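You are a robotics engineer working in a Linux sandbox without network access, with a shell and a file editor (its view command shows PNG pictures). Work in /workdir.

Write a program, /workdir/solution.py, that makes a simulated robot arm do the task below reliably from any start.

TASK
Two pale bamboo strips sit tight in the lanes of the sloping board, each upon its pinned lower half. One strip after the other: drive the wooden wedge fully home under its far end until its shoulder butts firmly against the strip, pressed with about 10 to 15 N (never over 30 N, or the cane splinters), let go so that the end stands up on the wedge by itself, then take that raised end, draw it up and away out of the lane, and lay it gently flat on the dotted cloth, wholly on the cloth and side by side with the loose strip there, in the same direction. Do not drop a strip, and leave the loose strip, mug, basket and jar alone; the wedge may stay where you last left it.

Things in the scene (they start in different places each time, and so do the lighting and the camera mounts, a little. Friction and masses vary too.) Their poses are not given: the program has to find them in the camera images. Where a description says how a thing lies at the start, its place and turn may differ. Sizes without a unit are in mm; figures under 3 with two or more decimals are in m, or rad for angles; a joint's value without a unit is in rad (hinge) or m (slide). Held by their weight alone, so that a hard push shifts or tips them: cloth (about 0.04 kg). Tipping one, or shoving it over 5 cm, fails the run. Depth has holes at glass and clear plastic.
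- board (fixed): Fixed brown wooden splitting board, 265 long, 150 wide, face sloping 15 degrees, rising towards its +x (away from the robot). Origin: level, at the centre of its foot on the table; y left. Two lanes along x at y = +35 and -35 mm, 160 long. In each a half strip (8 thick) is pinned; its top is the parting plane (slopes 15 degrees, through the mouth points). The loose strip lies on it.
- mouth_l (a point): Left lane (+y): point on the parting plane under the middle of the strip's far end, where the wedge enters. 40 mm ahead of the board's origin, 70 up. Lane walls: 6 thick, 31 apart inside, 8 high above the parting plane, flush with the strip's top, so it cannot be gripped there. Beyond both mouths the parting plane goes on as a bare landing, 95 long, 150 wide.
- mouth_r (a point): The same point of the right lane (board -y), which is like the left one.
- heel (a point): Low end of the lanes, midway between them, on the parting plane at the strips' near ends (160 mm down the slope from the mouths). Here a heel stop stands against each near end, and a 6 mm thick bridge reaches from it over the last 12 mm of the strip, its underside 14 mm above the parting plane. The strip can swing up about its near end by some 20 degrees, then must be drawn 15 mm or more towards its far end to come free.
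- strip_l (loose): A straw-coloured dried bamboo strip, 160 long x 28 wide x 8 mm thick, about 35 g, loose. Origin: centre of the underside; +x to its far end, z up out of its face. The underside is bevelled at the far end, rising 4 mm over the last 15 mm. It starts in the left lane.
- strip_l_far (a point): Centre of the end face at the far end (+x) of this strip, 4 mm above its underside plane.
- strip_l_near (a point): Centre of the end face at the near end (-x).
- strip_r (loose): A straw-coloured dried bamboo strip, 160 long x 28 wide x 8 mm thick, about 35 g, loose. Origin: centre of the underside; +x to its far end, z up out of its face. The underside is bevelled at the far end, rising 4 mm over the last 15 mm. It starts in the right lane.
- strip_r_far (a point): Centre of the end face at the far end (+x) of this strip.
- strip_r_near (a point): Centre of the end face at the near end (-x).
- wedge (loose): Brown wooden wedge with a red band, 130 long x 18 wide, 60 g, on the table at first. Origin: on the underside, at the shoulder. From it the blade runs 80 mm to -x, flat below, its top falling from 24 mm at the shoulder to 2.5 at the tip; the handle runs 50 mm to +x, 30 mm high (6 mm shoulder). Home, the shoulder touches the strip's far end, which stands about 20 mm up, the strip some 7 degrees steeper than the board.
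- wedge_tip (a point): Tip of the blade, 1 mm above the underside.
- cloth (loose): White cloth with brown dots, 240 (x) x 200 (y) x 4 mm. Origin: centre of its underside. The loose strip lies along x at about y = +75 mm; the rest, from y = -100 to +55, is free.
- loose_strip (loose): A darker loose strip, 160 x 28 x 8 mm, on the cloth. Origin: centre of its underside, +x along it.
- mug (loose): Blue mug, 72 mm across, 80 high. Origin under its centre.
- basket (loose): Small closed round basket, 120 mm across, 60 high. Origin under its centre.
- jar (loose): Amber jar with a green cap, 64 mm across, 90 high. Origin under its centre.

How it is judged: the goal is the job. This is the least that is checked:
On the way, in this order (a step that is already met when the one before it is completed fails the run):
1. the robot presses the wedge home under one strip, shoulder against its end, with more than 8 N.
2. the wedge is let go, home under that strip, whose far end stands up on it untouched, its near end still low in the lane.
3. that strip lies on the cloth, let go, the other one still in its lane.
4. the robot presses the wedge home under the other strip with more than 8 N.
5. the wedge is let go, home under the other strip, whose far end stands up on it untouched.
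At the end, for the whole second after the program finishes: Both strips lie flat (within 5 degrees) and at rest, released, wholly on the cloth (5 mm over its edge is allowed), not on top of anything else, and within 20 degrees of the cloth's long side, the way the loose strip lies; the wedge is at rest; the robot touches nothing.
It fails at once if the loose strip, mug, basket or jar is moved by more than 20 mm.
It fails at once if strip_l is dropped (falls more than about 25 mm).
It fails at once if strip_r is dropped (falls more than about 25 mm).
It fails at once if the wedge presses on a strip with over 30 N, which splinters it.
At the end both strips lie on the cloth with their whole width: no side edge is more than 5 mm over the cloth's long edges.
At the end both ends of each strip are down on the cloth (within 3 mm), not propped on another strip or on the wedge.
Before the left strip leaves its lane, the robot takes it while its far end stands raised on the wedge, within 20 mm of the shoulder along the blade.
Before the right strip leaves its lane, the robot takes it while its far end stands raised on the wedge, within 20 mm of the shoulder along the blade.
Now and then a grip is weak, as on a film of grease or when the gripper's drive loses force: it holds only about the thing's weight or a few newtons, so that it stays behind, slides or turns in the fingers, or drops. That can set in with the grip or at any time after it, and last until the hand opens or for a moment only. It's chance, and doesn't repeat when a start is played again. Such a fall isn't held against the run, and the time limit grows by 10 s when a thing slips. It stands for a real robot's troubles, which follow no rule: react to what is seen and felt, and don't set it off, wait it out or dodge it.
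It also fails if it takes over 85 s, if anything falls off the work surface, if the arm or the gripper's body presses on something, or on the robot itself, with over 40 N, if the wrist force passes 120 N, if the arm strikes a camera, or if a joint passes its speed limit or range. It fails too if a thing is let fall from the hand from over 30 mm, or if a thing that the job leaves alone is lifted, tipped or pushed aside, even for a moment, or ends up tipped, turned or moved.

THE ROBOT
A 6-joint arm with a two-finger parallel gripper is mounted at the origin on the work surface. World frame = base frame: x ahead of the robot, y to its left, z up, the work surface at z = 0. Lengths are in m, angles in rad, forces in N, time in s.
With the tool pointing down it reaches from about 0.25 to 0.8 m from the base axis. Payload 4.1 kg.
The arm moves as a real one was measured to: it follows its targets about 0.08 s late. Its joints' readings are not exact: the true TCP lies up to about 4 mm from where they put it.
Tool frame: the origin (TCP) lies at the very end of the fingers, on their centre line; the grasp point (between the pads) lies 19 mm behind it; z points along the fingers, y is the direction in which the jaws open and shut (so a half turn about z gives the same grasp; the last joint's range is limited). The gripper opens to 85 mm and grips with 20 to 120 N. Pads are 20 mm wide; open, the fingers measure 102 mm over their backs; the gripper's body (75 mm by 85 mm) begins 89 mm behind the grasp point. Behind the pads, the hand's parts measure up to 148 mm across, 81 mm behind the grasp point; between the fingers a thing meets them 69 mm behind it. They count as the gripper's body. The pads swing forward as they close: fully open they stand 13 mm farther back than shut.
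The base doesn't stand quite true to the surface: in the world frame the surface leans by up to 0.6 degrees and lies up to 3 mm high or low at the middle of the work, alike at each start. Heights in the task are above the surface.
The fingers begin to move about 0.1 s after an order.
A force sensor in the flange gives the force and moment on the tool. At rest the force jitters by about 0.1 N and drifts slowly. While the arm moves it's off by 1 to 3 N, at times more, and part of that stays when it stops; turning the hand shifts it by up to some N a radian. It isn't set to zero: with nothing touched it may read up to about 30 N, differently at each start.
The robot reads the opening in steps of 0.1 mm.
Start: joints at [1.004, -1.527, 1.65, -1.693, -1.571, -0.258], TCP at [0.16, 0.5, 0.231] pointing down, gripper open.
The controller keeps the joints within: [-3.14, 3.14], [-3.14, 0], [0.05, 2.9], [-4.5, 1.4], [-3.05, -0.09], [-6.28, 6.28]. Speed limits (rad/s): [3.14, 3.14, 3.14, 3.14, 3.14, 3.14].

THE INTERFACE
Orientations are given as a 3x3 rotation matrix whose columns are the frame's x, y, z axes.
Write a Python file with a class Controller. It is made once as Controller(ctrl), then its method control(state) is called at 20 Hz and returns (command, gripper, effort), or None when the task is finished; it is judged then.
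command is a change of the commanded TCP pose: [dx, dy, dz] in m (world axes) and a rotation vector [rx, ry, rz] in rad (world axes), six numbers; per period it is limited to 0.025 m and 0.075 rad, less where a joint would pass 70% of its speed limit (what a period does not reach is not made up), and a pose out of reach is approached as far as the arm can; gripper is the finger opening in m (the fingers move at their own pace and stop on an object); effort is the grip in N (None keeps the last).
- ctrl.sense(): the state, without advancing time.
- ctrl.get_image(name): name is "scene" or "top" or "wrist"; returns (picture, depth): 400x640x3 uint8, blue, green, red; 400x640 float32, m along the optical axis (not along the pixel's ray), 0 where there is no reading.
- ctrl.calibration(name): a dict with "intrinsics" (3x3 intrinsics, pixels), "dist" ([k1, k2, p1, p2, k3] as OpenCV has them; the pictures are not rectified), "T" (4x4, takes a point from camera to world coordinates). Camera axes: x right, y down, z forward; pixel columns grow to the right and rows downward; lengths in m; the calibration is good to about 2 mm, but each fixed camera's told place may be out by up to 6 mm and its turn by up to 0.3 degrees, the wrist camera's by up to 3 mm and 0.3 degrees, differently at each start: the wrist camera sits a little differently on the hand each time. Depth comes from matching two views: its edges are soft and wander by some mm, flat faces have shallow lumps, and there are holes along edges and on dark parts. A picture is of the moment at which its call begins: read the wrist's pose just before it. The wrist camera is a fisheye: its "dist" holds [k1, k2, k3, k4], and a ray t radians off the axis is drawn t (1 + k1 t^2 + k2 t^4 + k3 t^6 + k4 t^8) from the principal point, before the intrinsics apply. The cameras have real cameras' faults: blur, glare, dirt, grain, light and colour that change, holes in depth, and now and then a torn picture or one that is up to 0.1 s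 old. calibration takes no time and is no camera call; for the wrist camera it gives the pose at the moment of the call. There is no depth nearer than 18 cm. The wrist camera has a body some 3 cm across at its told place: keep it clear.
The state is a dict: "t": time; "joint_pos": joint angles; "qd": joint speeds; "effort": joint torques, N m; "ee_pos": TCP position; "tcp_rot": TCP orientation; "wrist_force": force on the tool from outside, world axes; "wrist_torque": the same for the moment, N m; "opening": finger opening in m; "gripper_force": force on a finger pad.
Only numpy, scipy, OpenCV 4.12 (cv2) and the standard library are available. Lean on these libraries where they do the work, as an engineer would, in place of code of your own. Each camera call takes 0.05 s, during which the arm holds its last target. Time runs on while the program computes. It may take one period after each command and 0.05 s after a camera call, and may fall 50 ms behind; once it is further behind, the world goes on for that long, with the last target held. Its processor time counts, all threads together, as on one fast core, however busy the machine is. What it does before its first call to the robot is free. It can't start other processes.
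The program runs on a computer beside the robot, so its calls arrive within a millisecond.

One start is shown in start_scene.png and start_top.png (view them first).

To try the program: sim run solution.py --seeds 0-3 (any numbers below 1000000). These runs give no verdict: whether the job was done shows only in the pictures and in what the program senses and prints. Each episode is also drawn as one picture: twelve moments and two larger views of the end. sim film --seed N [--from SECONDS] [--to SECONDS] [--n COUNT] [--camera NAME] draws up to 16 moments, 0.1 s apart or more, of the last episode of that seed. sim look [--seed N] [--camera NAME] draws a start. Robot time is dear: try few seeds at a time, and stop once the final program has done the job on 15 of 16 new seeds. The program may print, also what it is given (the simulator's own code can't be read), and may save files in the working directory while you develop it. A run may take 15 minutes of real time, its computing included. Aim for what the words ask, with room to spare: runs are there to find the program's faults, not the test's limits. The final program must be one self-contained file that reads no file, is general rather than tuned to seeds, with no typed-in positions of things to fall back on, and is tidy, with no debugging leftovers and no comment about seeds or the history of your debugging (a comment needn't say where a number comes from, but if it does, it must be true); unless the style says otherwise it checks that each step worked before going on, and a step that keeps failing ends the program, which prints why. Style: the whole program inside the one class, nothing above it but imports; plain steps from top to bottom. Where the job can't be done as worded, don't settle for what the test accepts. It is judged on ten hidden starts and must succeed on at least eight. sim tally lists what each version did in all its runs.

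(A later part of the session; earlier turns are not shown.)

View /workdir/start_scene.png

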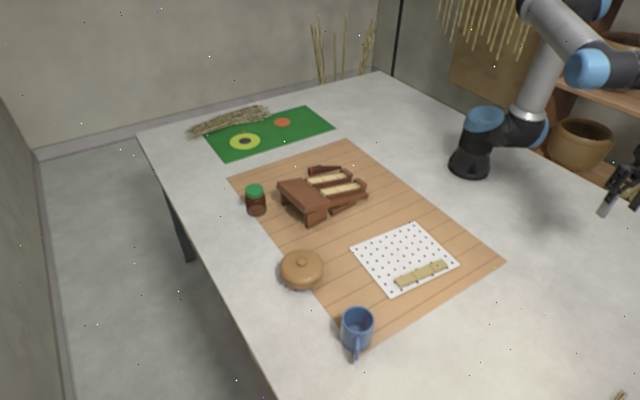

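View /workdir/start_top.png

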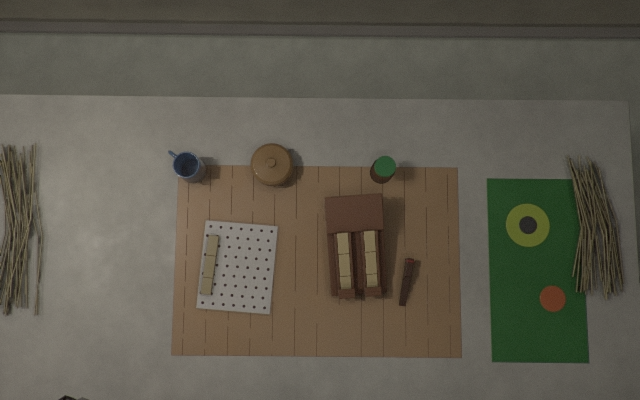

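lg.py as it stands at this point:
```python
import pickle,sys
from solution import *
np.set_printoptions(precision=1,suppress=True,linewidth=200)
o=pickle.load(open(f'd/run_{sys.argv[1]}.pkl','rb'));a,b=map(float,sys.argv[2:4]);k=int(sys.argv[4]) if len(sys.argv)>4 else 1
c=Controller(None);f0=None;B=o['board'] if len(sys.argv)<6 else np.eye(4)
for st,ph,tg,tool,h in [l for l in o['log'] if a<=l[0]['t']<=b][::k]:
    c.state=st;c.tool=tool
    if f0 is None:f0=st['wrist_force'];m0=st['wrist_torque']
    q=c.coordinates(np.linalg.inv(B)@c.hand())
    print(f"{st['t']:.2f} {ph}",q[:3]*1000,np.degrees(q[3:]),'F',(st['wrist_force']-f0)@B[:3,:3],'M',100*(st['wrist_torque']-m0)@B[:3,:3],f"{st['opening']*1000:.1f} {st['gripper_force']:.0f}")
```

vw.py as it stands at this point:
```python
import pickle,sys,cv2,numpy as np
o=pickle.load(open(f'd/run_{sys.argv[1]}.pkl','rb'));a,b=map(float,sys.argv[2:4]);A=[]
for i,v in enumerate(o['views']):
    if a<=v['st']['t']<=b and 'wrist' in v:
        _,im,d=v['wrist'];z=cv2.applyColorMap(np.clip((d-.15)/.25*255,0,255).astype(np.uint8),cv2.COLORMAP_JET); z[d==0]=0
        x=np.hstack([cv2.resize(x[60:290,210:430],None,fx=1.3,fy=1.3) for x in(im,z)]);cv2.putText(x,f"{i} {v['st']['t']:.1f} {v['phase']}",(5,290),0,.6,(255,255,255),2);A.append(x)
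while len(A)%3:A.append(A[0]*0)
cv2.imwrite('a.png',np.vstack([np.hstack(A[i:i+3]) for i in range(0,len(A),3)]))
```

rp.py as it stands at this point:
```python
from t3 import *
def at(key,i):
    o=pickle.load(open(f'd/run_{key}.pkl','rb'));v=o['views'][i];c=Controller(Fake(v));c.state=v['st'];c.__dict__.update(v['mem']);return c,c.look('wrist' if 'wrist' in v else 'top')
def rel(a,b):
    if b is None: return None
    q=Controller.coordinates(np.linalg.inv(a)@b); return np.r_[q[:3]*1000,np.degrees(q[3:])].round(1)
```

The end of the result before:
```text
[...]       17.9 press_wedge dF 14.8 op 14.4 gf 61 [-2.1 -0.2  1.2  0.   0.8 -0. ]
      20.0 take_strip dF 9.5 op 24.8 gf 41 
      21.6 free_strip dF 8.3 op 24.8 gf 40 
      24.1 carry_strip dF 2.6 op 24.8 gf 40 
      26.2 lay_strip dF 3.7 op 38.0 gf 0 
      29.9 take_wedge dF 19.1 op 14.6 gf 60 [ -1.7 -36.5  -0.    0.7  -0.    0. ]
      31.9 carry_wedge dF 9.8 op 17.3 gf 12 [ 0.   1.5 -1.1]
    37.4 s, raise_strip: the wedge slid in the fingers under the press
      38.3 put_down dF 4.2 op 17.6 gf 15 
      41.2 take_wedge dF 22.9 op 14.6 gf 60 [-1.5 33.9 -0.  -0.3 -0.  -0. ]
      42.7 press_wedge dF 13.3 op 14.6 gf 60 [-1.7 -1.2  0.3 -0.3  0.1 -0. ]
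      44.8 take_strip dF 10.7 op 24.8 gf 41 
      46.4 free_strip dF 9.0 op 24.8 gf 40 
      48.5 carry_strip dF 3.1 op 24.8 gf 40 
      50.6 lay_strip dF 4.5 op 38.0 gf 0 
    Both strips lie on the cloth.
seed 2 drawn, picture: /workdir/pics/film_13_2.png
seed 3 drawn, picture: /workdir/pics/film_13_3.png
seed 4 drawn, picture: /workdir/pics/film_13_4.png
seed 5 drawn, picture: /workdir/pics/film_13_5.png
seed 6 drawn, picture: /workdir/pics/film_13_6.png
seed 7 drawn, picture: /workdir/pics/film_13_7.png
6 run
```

```bash
cd /workdir; cat > sl.py <<'E'
import pickle,sys,glob,numpy as np
for f in ([f'd/run_{k}.pkl' for k in sys.argv[1:]] or sorted(glob.glob('d/run_*.pkl'))):
    L=pickle.load(open(f,'rb'))['log'];print(f);cur=[]
    for l in L+[(None,)*5]:
        if l[4]: cur.append(l)
        elif cur:
            t0=cur[0][0]['t'];s=f"   {cur[0][4]} {t0:.1f}+{cur[-1][0]['t']-t0:.1f}:";g=-99
            for c in cur:
                if abs(c[0]['gripper_force']-g)>6: g=c[0]['gripper_force'];s+=f" [{c[0]['t']-t0:.2f} {g:.0f}N {c[0]['opening']*1000:.1f}]"
            print(s);cur=[]
E
python3 sl.py; python3 lg.py 515517 46.5 47.9; python3 lg.py 502951 15.8 18.5 2;  python3 lg.py 475124 40.8 42.8 2; python3 vw.py 515517 41 51
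python3 -c "
from rp import *
for i in range(20,27):
    c,v=at(515517,i);print(c.state['t'],rel(c.strip_in(c.wedged_lane,c.RAISED),c.spot_strip(v)))
"
```

View /workdir/a.png

```text
d/run_475124.pkl
   wedge 9.0+8.8: [0.00 61N 14.4]
   strip 20.0+5.2: [0.00 41N 24.8]
   wedge 29.9+8.3: [0.00 60N 14.6] [0.65 12N 17.3]
   wedge 41.2+1.5: [0.00 60N 14.6]
   strip 44.8+4.8: [0.00 41N 24.8]
d/run_478447.pkl
   True 8.4+9.0: [0.00 61N 14.5]
   True 19.6+5.1: [0.00 41N 24.8]
   True 29.2+7.1: [0.00 60N 14.6]
   True 38.5+3.2: [0.00 41N 24.8] [0.75 29N 25.9] [0.80 18N 26.6] [1.25 46N 24.2] [3.15 52N 24.2]
   True 48.6+4.8: [0.00 40N 24.7]
d/run_479528.pkl
   wedge 8.6+9.1: [0.00 61N 14.4]
   strip 19.9+5.0: [0.00 41N 24.8]
   wedge 29.3+0.7: [0.00 61N 14.5] [0.15 54N 15.0] [0.20 9N 17.5] [0.25 2N 17.9]
   wedge 33.1+8.9: [0.00 61N 14.5] [0.15 12N 17.3]
   wedge 44.9+1.5: [0.00 61N 14.5]
   strip 48.6+4.6: [0.00 41N 24.7]
d/run_488333.pkl
   wedge 8.3+9.0: [0.00 61N 14.5]
   strip 19.5+4.9: [0.00 41N 24.7]
   wedge 28.7+7.0: [0.00 61N 14.5]
   strip 37.9+4.6: [0.00 41N 24.7]
d/run_489915.pkl
   wedge 8.5+2.1: [0.00 61N 14.4] [0.15 54N 14.9] [0.20 11N 17.4] [0.25 66N 14.0]
   wedge 13.8+8.6: [0.00 62N 14.4]
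   strip 24.5+5.1: [0.00 41N 24.8]
   wedge 34.0+0.6: [0.00 60N 14.6] [0.15 11N 17.4] [0.20 2N 17.9]
   wedge 37.9+7.2: [0.00 60N 14.6]
   strip 47.2+4.8: [0.00 41N 24.8]
d/run_495795.pkl
   True 8.9+9.2: [0.00 61N 14.4]
   True 20.4+5.5: [0.00 41N 24.8]
   True 30.5+7.0: [0.00 60N 14.6]
   True 39.7+5.1: [0.00 41N 24.8]
d/run_502951.pkl
   wedge 8.6+9.6: [0.00 61N 14.4] [4.30 11N 17.4]
   wedge 21.2+1.6: [0.00 61N 14.5]
   strip 24.9+5.2: [0.00 41N 24.8]
   wedge 34.7+7.2: [0.00 61N 14.5]
   strip 44.1+4.8: [0.00 41N 24.8]
d/run_515517.pkl
   wedge 9.2+8.7: [0.00 61N 14.4]
   strip 20.1+5.8: [0.00 41N 24.8]
   wedge 30.8+7.2: [0.00 61N 14.5]
   strip 40.2+3.4: [0.00 41N 24.8] [0.15 26N 26.2] [0.20 9N 27.3] [1.15 46N 24.3]
   strip 47.1+0.6: [0.00 40N 24.9]
   strip 50.7+1.4: [0.00 40N 24.8] [0.15 26N 26.0] [0.20 5N 27.8]
   strip 55.0+0.6: [0.00 40N 24.8]
46.51 take_strip [-51.5  34.3  32.9] [ 0.8 13.6 -2.1] F [0. 0. 0.] M [0. 0. 0.] 44.0 0
46.56 take_strip [-50.9  34.2  30.8] [ 0.8 13.6 -2.1] F [ 0.  -0.2  0.1] M [ 0.2 -1.8 -0.2] 44.0 0
46.61 take_strip [-50.3  34.1  28.3] [ 0.8 13.6 -2.1] F [-0.2  0.2 -0.3] M [-0.7 -0.5 -0.5] 44.0 0
46.66 take_strip [-49.7  34.   25.7] [ 0.8 13.6 -2.1] F [-0.2  0.  -0.3] M [ 0.1  1.2 -1.7] 44.0 0
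46.71 take_strip [-49.2  33.9  23.4] [ 0.8 13.6 -2.1] F [-0.4  0.4 -0.7] M [-0.3  1.8 -0.9] 44.0 0
46.76 take_strip [-48.9  33.9  21.7] [ 0.8 13.6 -2.1] F [-0.  -0.3 -0.7] M [-1.8  0.7 -2.4] 44.0 0
46.81 take_strip [-48.6  33.8  20.8] [ 0.8 13.6 -2.1] F [ 0.1  0.2 -0.5] M [-0.9 -0.8 -3.4] 44.0 0
46.86 take_strip [-48.6  33.8  20.4] [ 0.8 13.6 -2.1] F [-0.   0.2 -0.4] M [-0.9 -0.1 -1.6] 44.0 0
46.91 take_strip [-48.5  33.8  20.3] [ 0.8 13.6 -2.1] F [-0.2 -0.1 -0.2] M [ 0.2 -0.7 -0.8] 44.0 0
46.96 take_strip [-48.5  33.8  20.3] [ 0.8 13.6 -2.1] F [-0.1  0.1 -0.3] M [-0.4 -0.2 -1.3] 38.0 0
47.01 take_strip [-48.4  33.8  20.3] [ 0.8 13.6 -2.1] F [ 0.5  2.4 -0.1] M [ 60.5 -24.3  10.7] 30.6 1
47.06 take_strip [-48.3  33.9  20.5] [ 0.8 13.7 -2.1] F [-7.5  2.8 12.2] M [ 78.8 134.8 -31.8] 24.9 40
47.11 free_strip [-48.3  33.9  20.6] [ 0.8 13.7 -2.1] F [-5.6  2.1  9.5] M [ 60.8 102.4 -26.9] 24.9 40
47.16 free_strip [-48.3  34.   20.7] [ 0.8 13.7 -2.1] F [-5.   2.2  7.2] M [ 63.7  84.2 -25.3] 24.9 40
47.21 free_strip [-48.3  34.1  21. ] [ 0.8 13.6 -2.1] F [-1.   3.8 -1.9] M [117.9  31.7   4.3] 24.8 39
47.26 free_strip [-48.2  34.2  21.8] [ 0.8 13.6 -2.1] F [-0.8  2.6 -0.4] M [79.2 27.7  0.9] 24.8 39
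47.31 free_strip [-48.1  34.3  21.3] [ 0.8 13.7 -2.1] F [0.9 2.4 0.2] M [ 73.2 -19.9   3.2] 24.8 39
47.36 free_strip [-48.3  34.4  20.6] [ 0.8 13.7 -2. ] F [-2.2  2.9  8.6] M [76.7  5.   3.8] 24.8 40
47.41 put_down [-48.2  34.4  20.6] [ 0.8 13.7 -2.1] F [-4.1  3.3 10.7] M [83.3 43.6  1.4] 24.8 40
47.51 put_down [-48.2  34.4  20.6] [ 0.8 13.7 -2.1] F [-3.8  3.4 10. ] M [80.5 44.3  1. ] 24.8 40
47.56 put_down [-48.2  34.4  20.6] [ 0.8 13.7 -2.1] F [-3.7  3.3  9.7] M [80.3 43.5 -0.6] 24.8 40
47.61 put_down [-48.2  34.4  20.6] [ 0.8 13.7 -2.1] F [-3.7  3.2  9.8] M [79.3 43.   1.9] 24.8 40
47.66 put_down [-48.2  34.4  20.6] [ 0.8 13.7 -2.1] F [-3.8  3.2  9.6] M [79.2 44.2  1.9] 24.8 40
47.71 put_down [-48.2  34.4  20.6] [ 0.8 13.7 -2.1] F [-3.4  3.1  9.7] M [79.6 43.8  0.4] 24.8 40
47.76 put_down [-48.2  34.4  20.5] [ 0.8 13.7 -2.1] F [-5.9  3.4 13. ] M [84.6 83.7  2. ] 24.8 40
47.81 free_strip [-48.   34.3  20.2] [ 0.8 13.7 -2.1] F [-17.3   4.8  31.8] M [113.4 295.4  -1.6] 24.8 42
47.86 free_strip [-47.7  34.3  20. ] [ 0.8 13.8 -2.1] F [-19.3   5.2  34.7] M [114.1 333.5 -32.1] 24.8 43
15.83 press_wedge [ 23.8 -35.    6.2] [ 0.   0.6 -0. ] F [0. 0. 0.] M [0. 0. 0.] 17.5 9
15.93 press_wedge [ 23.1 -35.    6.2] [ 0.   0.6 -0. ] F [-0.2  0.   0.5] M [1.3 0.9 0.5] 17.5 9
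16.03 press_wedge [ 22.3 -35.    6.2] [ 0.   0.6 -0. ] F [-0.5 -0.   0.1] M [0.5 1.3 1. ] 17.5 9
16.13 press_wedge [ 21.5 -35.    6.2] [ 0.   0.6 -0. ] F [-0.3 -0.   0.1] M [0.4 1.5 0.7] 17.5 9
16.23 press_wedge [ 20.7 -35.    6.2] [ 0.   0.6 -0. ] F [ 0.1 -0.1  0.5] M [0.8 0.4 0.2] 17.5 9
16.33 press_wedge [ 19.9 -35.    6.2] [ 0.   0.6 -0. ] F [-0.1  0.   0.3] M [-0.7  0.1 -0.7] 17.5 9
16.43 press_wedge [ 19.1 -35.    6.2] [ 0.   0.6 -0. ] F [-0.6  0.3  0.6] M [-1.   0.9  1.1] 17.5 9
16.53 press_wedge [ 18.3 -35.    6.2] [ 0.   0.6 -0. ] F [-0.4  0.2  0.2] M [0.4 1.3 1. ] 17.5 9
16.63 press_wedge [ 17.5 -35.    6.2] [ 0.   0.6 -0. ] F [-0.4  0.2 -0.1] M [-2.1 -3.8  1.3] 17.5 9
16.73 press_wedge [ 16.7 -35.    6.2] [ 0.   0.6 -0. ] F [-0.4  0.  -0.6] M [ 0.5 -2.2 -0.1] 17.5 9
16.83 press_wedge [ 15.9 -35.    6.2] [ 0.   0.6 -0. ] F [-0.3  0.4 -0.6] M [ 0.3 -3.1  0.9] 17.5 9
16.93 press_wedge [ 15.1 -35.    6.2] [ 0.   0.6 -0. ] F [-0.3  0.7 -0.2] M [ 2.8 -3.5  0.3] 17.5 9
17.03 press_wedge [ 14.3 -35.    6.2] [ 0.   0.6 -0. ] F [-0.1  0.5 -0.1] M [ 3.  -2.6  2.3] 17.5 9
17.13 press_wedge [ 13.5 -35.    6.2] [ 0.   0.6 -0. ] F [-0.2  0.5 -0.4] M [ 5.  -2.7 -1.2] 17.5 9
17.23 press_wedge [ 12.7 -35.    6.1] [ 0.   0.6 -0. ] F [ 0.3  0.3 -0.4] M [ 4.5 -2.7  1.2] 17.5 9
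17.33 press_wedge [ 12.1 -35.    6.1] [ 0.   0.6 -0. ] F [-0.1  0.4 -0.4] M [ 3.8 -2.8  0.8] 17.5 9
17.48 put_down [ 12.  -35.    6.2] [ 0.   0.6 -0. ] F [-0.1  0.4 -0.1] M [ 3.6 -3.5 -1.5] 17.5 9
17.58 put_down [ 12.  -35.    6.2] [ 0.   0.6 -0. ] F [-0.1  0.5 -0.3] M [ 5.  -3.2  0.8] 17.5 9
17.68 put_down [ 12.  -35.    6.2] [ 0.   0.6 -0. ] F [-0.   0.6 -0. ] M [ 3.1 -2.6 -0.5] 17.5 9
17.78 put_down [ 12.  -35.    5.8] [ 0.   0.6 -0. ] F [-0.7  1.   0.7] M [14.4 16.6  0. ] 17.5 9
17.88 put_down [ 11.7 -35.    4.8] [ 0.   0.6 -0. ] F [-0.9  0.8  0.5] M [11.4 17.2  0.1] 17.5 9
17.98 put_down [ 11.3 -35.    3.6] [ 0.   0.6 -0. ] F [-0.9  0.5  0.8] M [12.  17.4  0.7] 17.5 9
18.08 put_down [ 11.  -35.    2.4] [ 0.   0.6 -0. ] F [-1.   0.5  0.9] M [10.9 17.2  0.7] 17.5 9
18.18 put_down [ 10.7 -35.    1.3] [ 0.   0.6 -0. ] F [-0.7  0.   0.8] M [11.5 17.  -0.5] 17.6 9
18.28 press_wedge [ 10.7 -35.1   0.4] [ 0.   0.7 -0. ] F [-1.6  0.8 11.7] M [20.4 49.   0.2] 17.7 12
18.38 press_wedge [ 10.8 -35.2   0.6] [ 0.   0.7 -0.1] F [-0.6 -0.5  1.8] M [-12.   14.7   0.9] 17.9 3
18.48 press_wedge [ 10.6 -34.9   0.6] [ 0.   0.6 -0. ] F [-0.   0.6 -0.5] M [19.3 -6.4  1.6] 31.3 0
40.83 take_wedge [19.4 33.8  5.9] [-0.3 -0.   0. ] F [0. 0. 0.] M [0. 0. 0.] 44.0 0
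40.92 take_wedge [19.5 33.8  6. ] [-0.3 -0.   0. ] F [-0.1  0.1  0.2] M [ 0.2 -0.8  2.5] 38.0 0
41.02 take_wedge [19.5 33.8  6. ] [-0.3 -0.   0. ] F [-0.1  0.2 -0.1] M [ 0.9  0.9 -0.4] 23.1 0
41.12 take_wedge [19.6 33.8  6.3] [-0.3  0.  -0. ] F [-3.4  0.6  7.5] M [ 10.  103.6  -2.3] 14.6 60
41.23 press_wedge [19.7 33.8  6.3] [-0.3  0.  -0. ] F [-6.7  0.7 11.1] M [ 12.  196.3  -3.1] 14.6 60
41.33 press_wedge [21.6 33.8  6.3] [-0.3  0.  -0. ] F [-4.2  0.4  7.6] M [  1.  120.3  -2.1] 14.6 60
41.42 press_wedge [22.5 33.7  6.3] [-0.3  0.  -0. ] F [-5.5  0.3  9.6] M [  2.3 155.8  -1.3] 14.6 60
41.52 press_wedge [22.5 33.7  6.3] [-0.3  0.  -0. ] F [-5.4  0.6  8.9] M [  0.4 153.8  -1.5] 14.6 60
41.62 press_wedge [22.5 33.7  6.3] [-0.3  0.  -0. ] F [-4.4  0.4  8.1] M [  0.3 125.7  -2.2] 14.6 60
41.73 press_wedge [22.2 33.7  6.3] [-0.3  0.1 -0. ] F [1.4 0.1 2.5] M [ -4.2 -41.5   0.3] 14.6 60
41.83 press_wedge [21.5 33.7  6.3] [-0.3  0.1 -0. ] F [1.6 0.1 2.4] M [ -2.1 -43.1   0.8] 14.6 60
41.92 press_wedge [20.8 33.7  6.3] [-0.3  0.1 -0. ] F [ 1.6 -0.1  2.2] M [ -2.8 -44.1  -1.1] 14.6 60
42.02 press_wedge [20.1 33.7  6.3] [-0.3  0.1 -0. ] F [ 1.6 -0.1  2.3] M [ -2.3 -45.1   1.1] 14.6 60
42.12 press_wedge [19.3 33.7  6.3] [-0.3  0.1 -0. ] F [2.7 0.2 1.7] M [ -3.9 -68.    1.5] 14.6 60
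42.23 press_wedge [19.  33.7  6.4] [-0.3  0.1 -0. ] F [ 6.7  0.1 -0.4] M [  -2.6 -180.7    0.1] 14.6 59
42.33 press_wedge [19.  33.7  6.5] [-0.3  0.1 -0. ] F [ 7.  -0.1 -0.5] M [  -3.7 -196.8    1.2] 14.6 59
42.42 press_wedge [19.  33.7  6.5] [-0.3  0.1 -0. ] F [ 6.2 -0.1 -0.2] M [  -3.6 -179.4    0.9] 14.6 59
42.52 press_wedge [19.  33.7  6.5] [-0.3  0.1 -0. ] F [ 5.7 -0.3 -0.3] M [  -2.4 -163.2   -0.9] 14.6 59
42.62 press_wedge [19.2 33.7  6.3] [-0.3  0.1 -0. ] F [1.6 0.4 2.8] M [  1.8 -40.5  -2.3] 14.6 60
42.73 press_wedge [19.4 33.7  6.3] [-0.3  0.  -0. ] F [-3.3  0.3  7.6] M [  0.9 101.5  -1.9] 14.6 60
45.0083 [35.5 -0.7  3.7  0.1  5.6 -1.2]
45.6083 [33.5 -1.2  3.3  0.8  5.7 -2. ]
45.6083 [33.4 -1.3  3.5  0.2  5.7 -1. ]
47.4083 None
49.2083 [33.7 -2.6  3.5 -1.   5.8 -0. ]
49.2083 [33.7 -2.2  3.5 -0.8  5.7 -0.5]
51.0083 None
```

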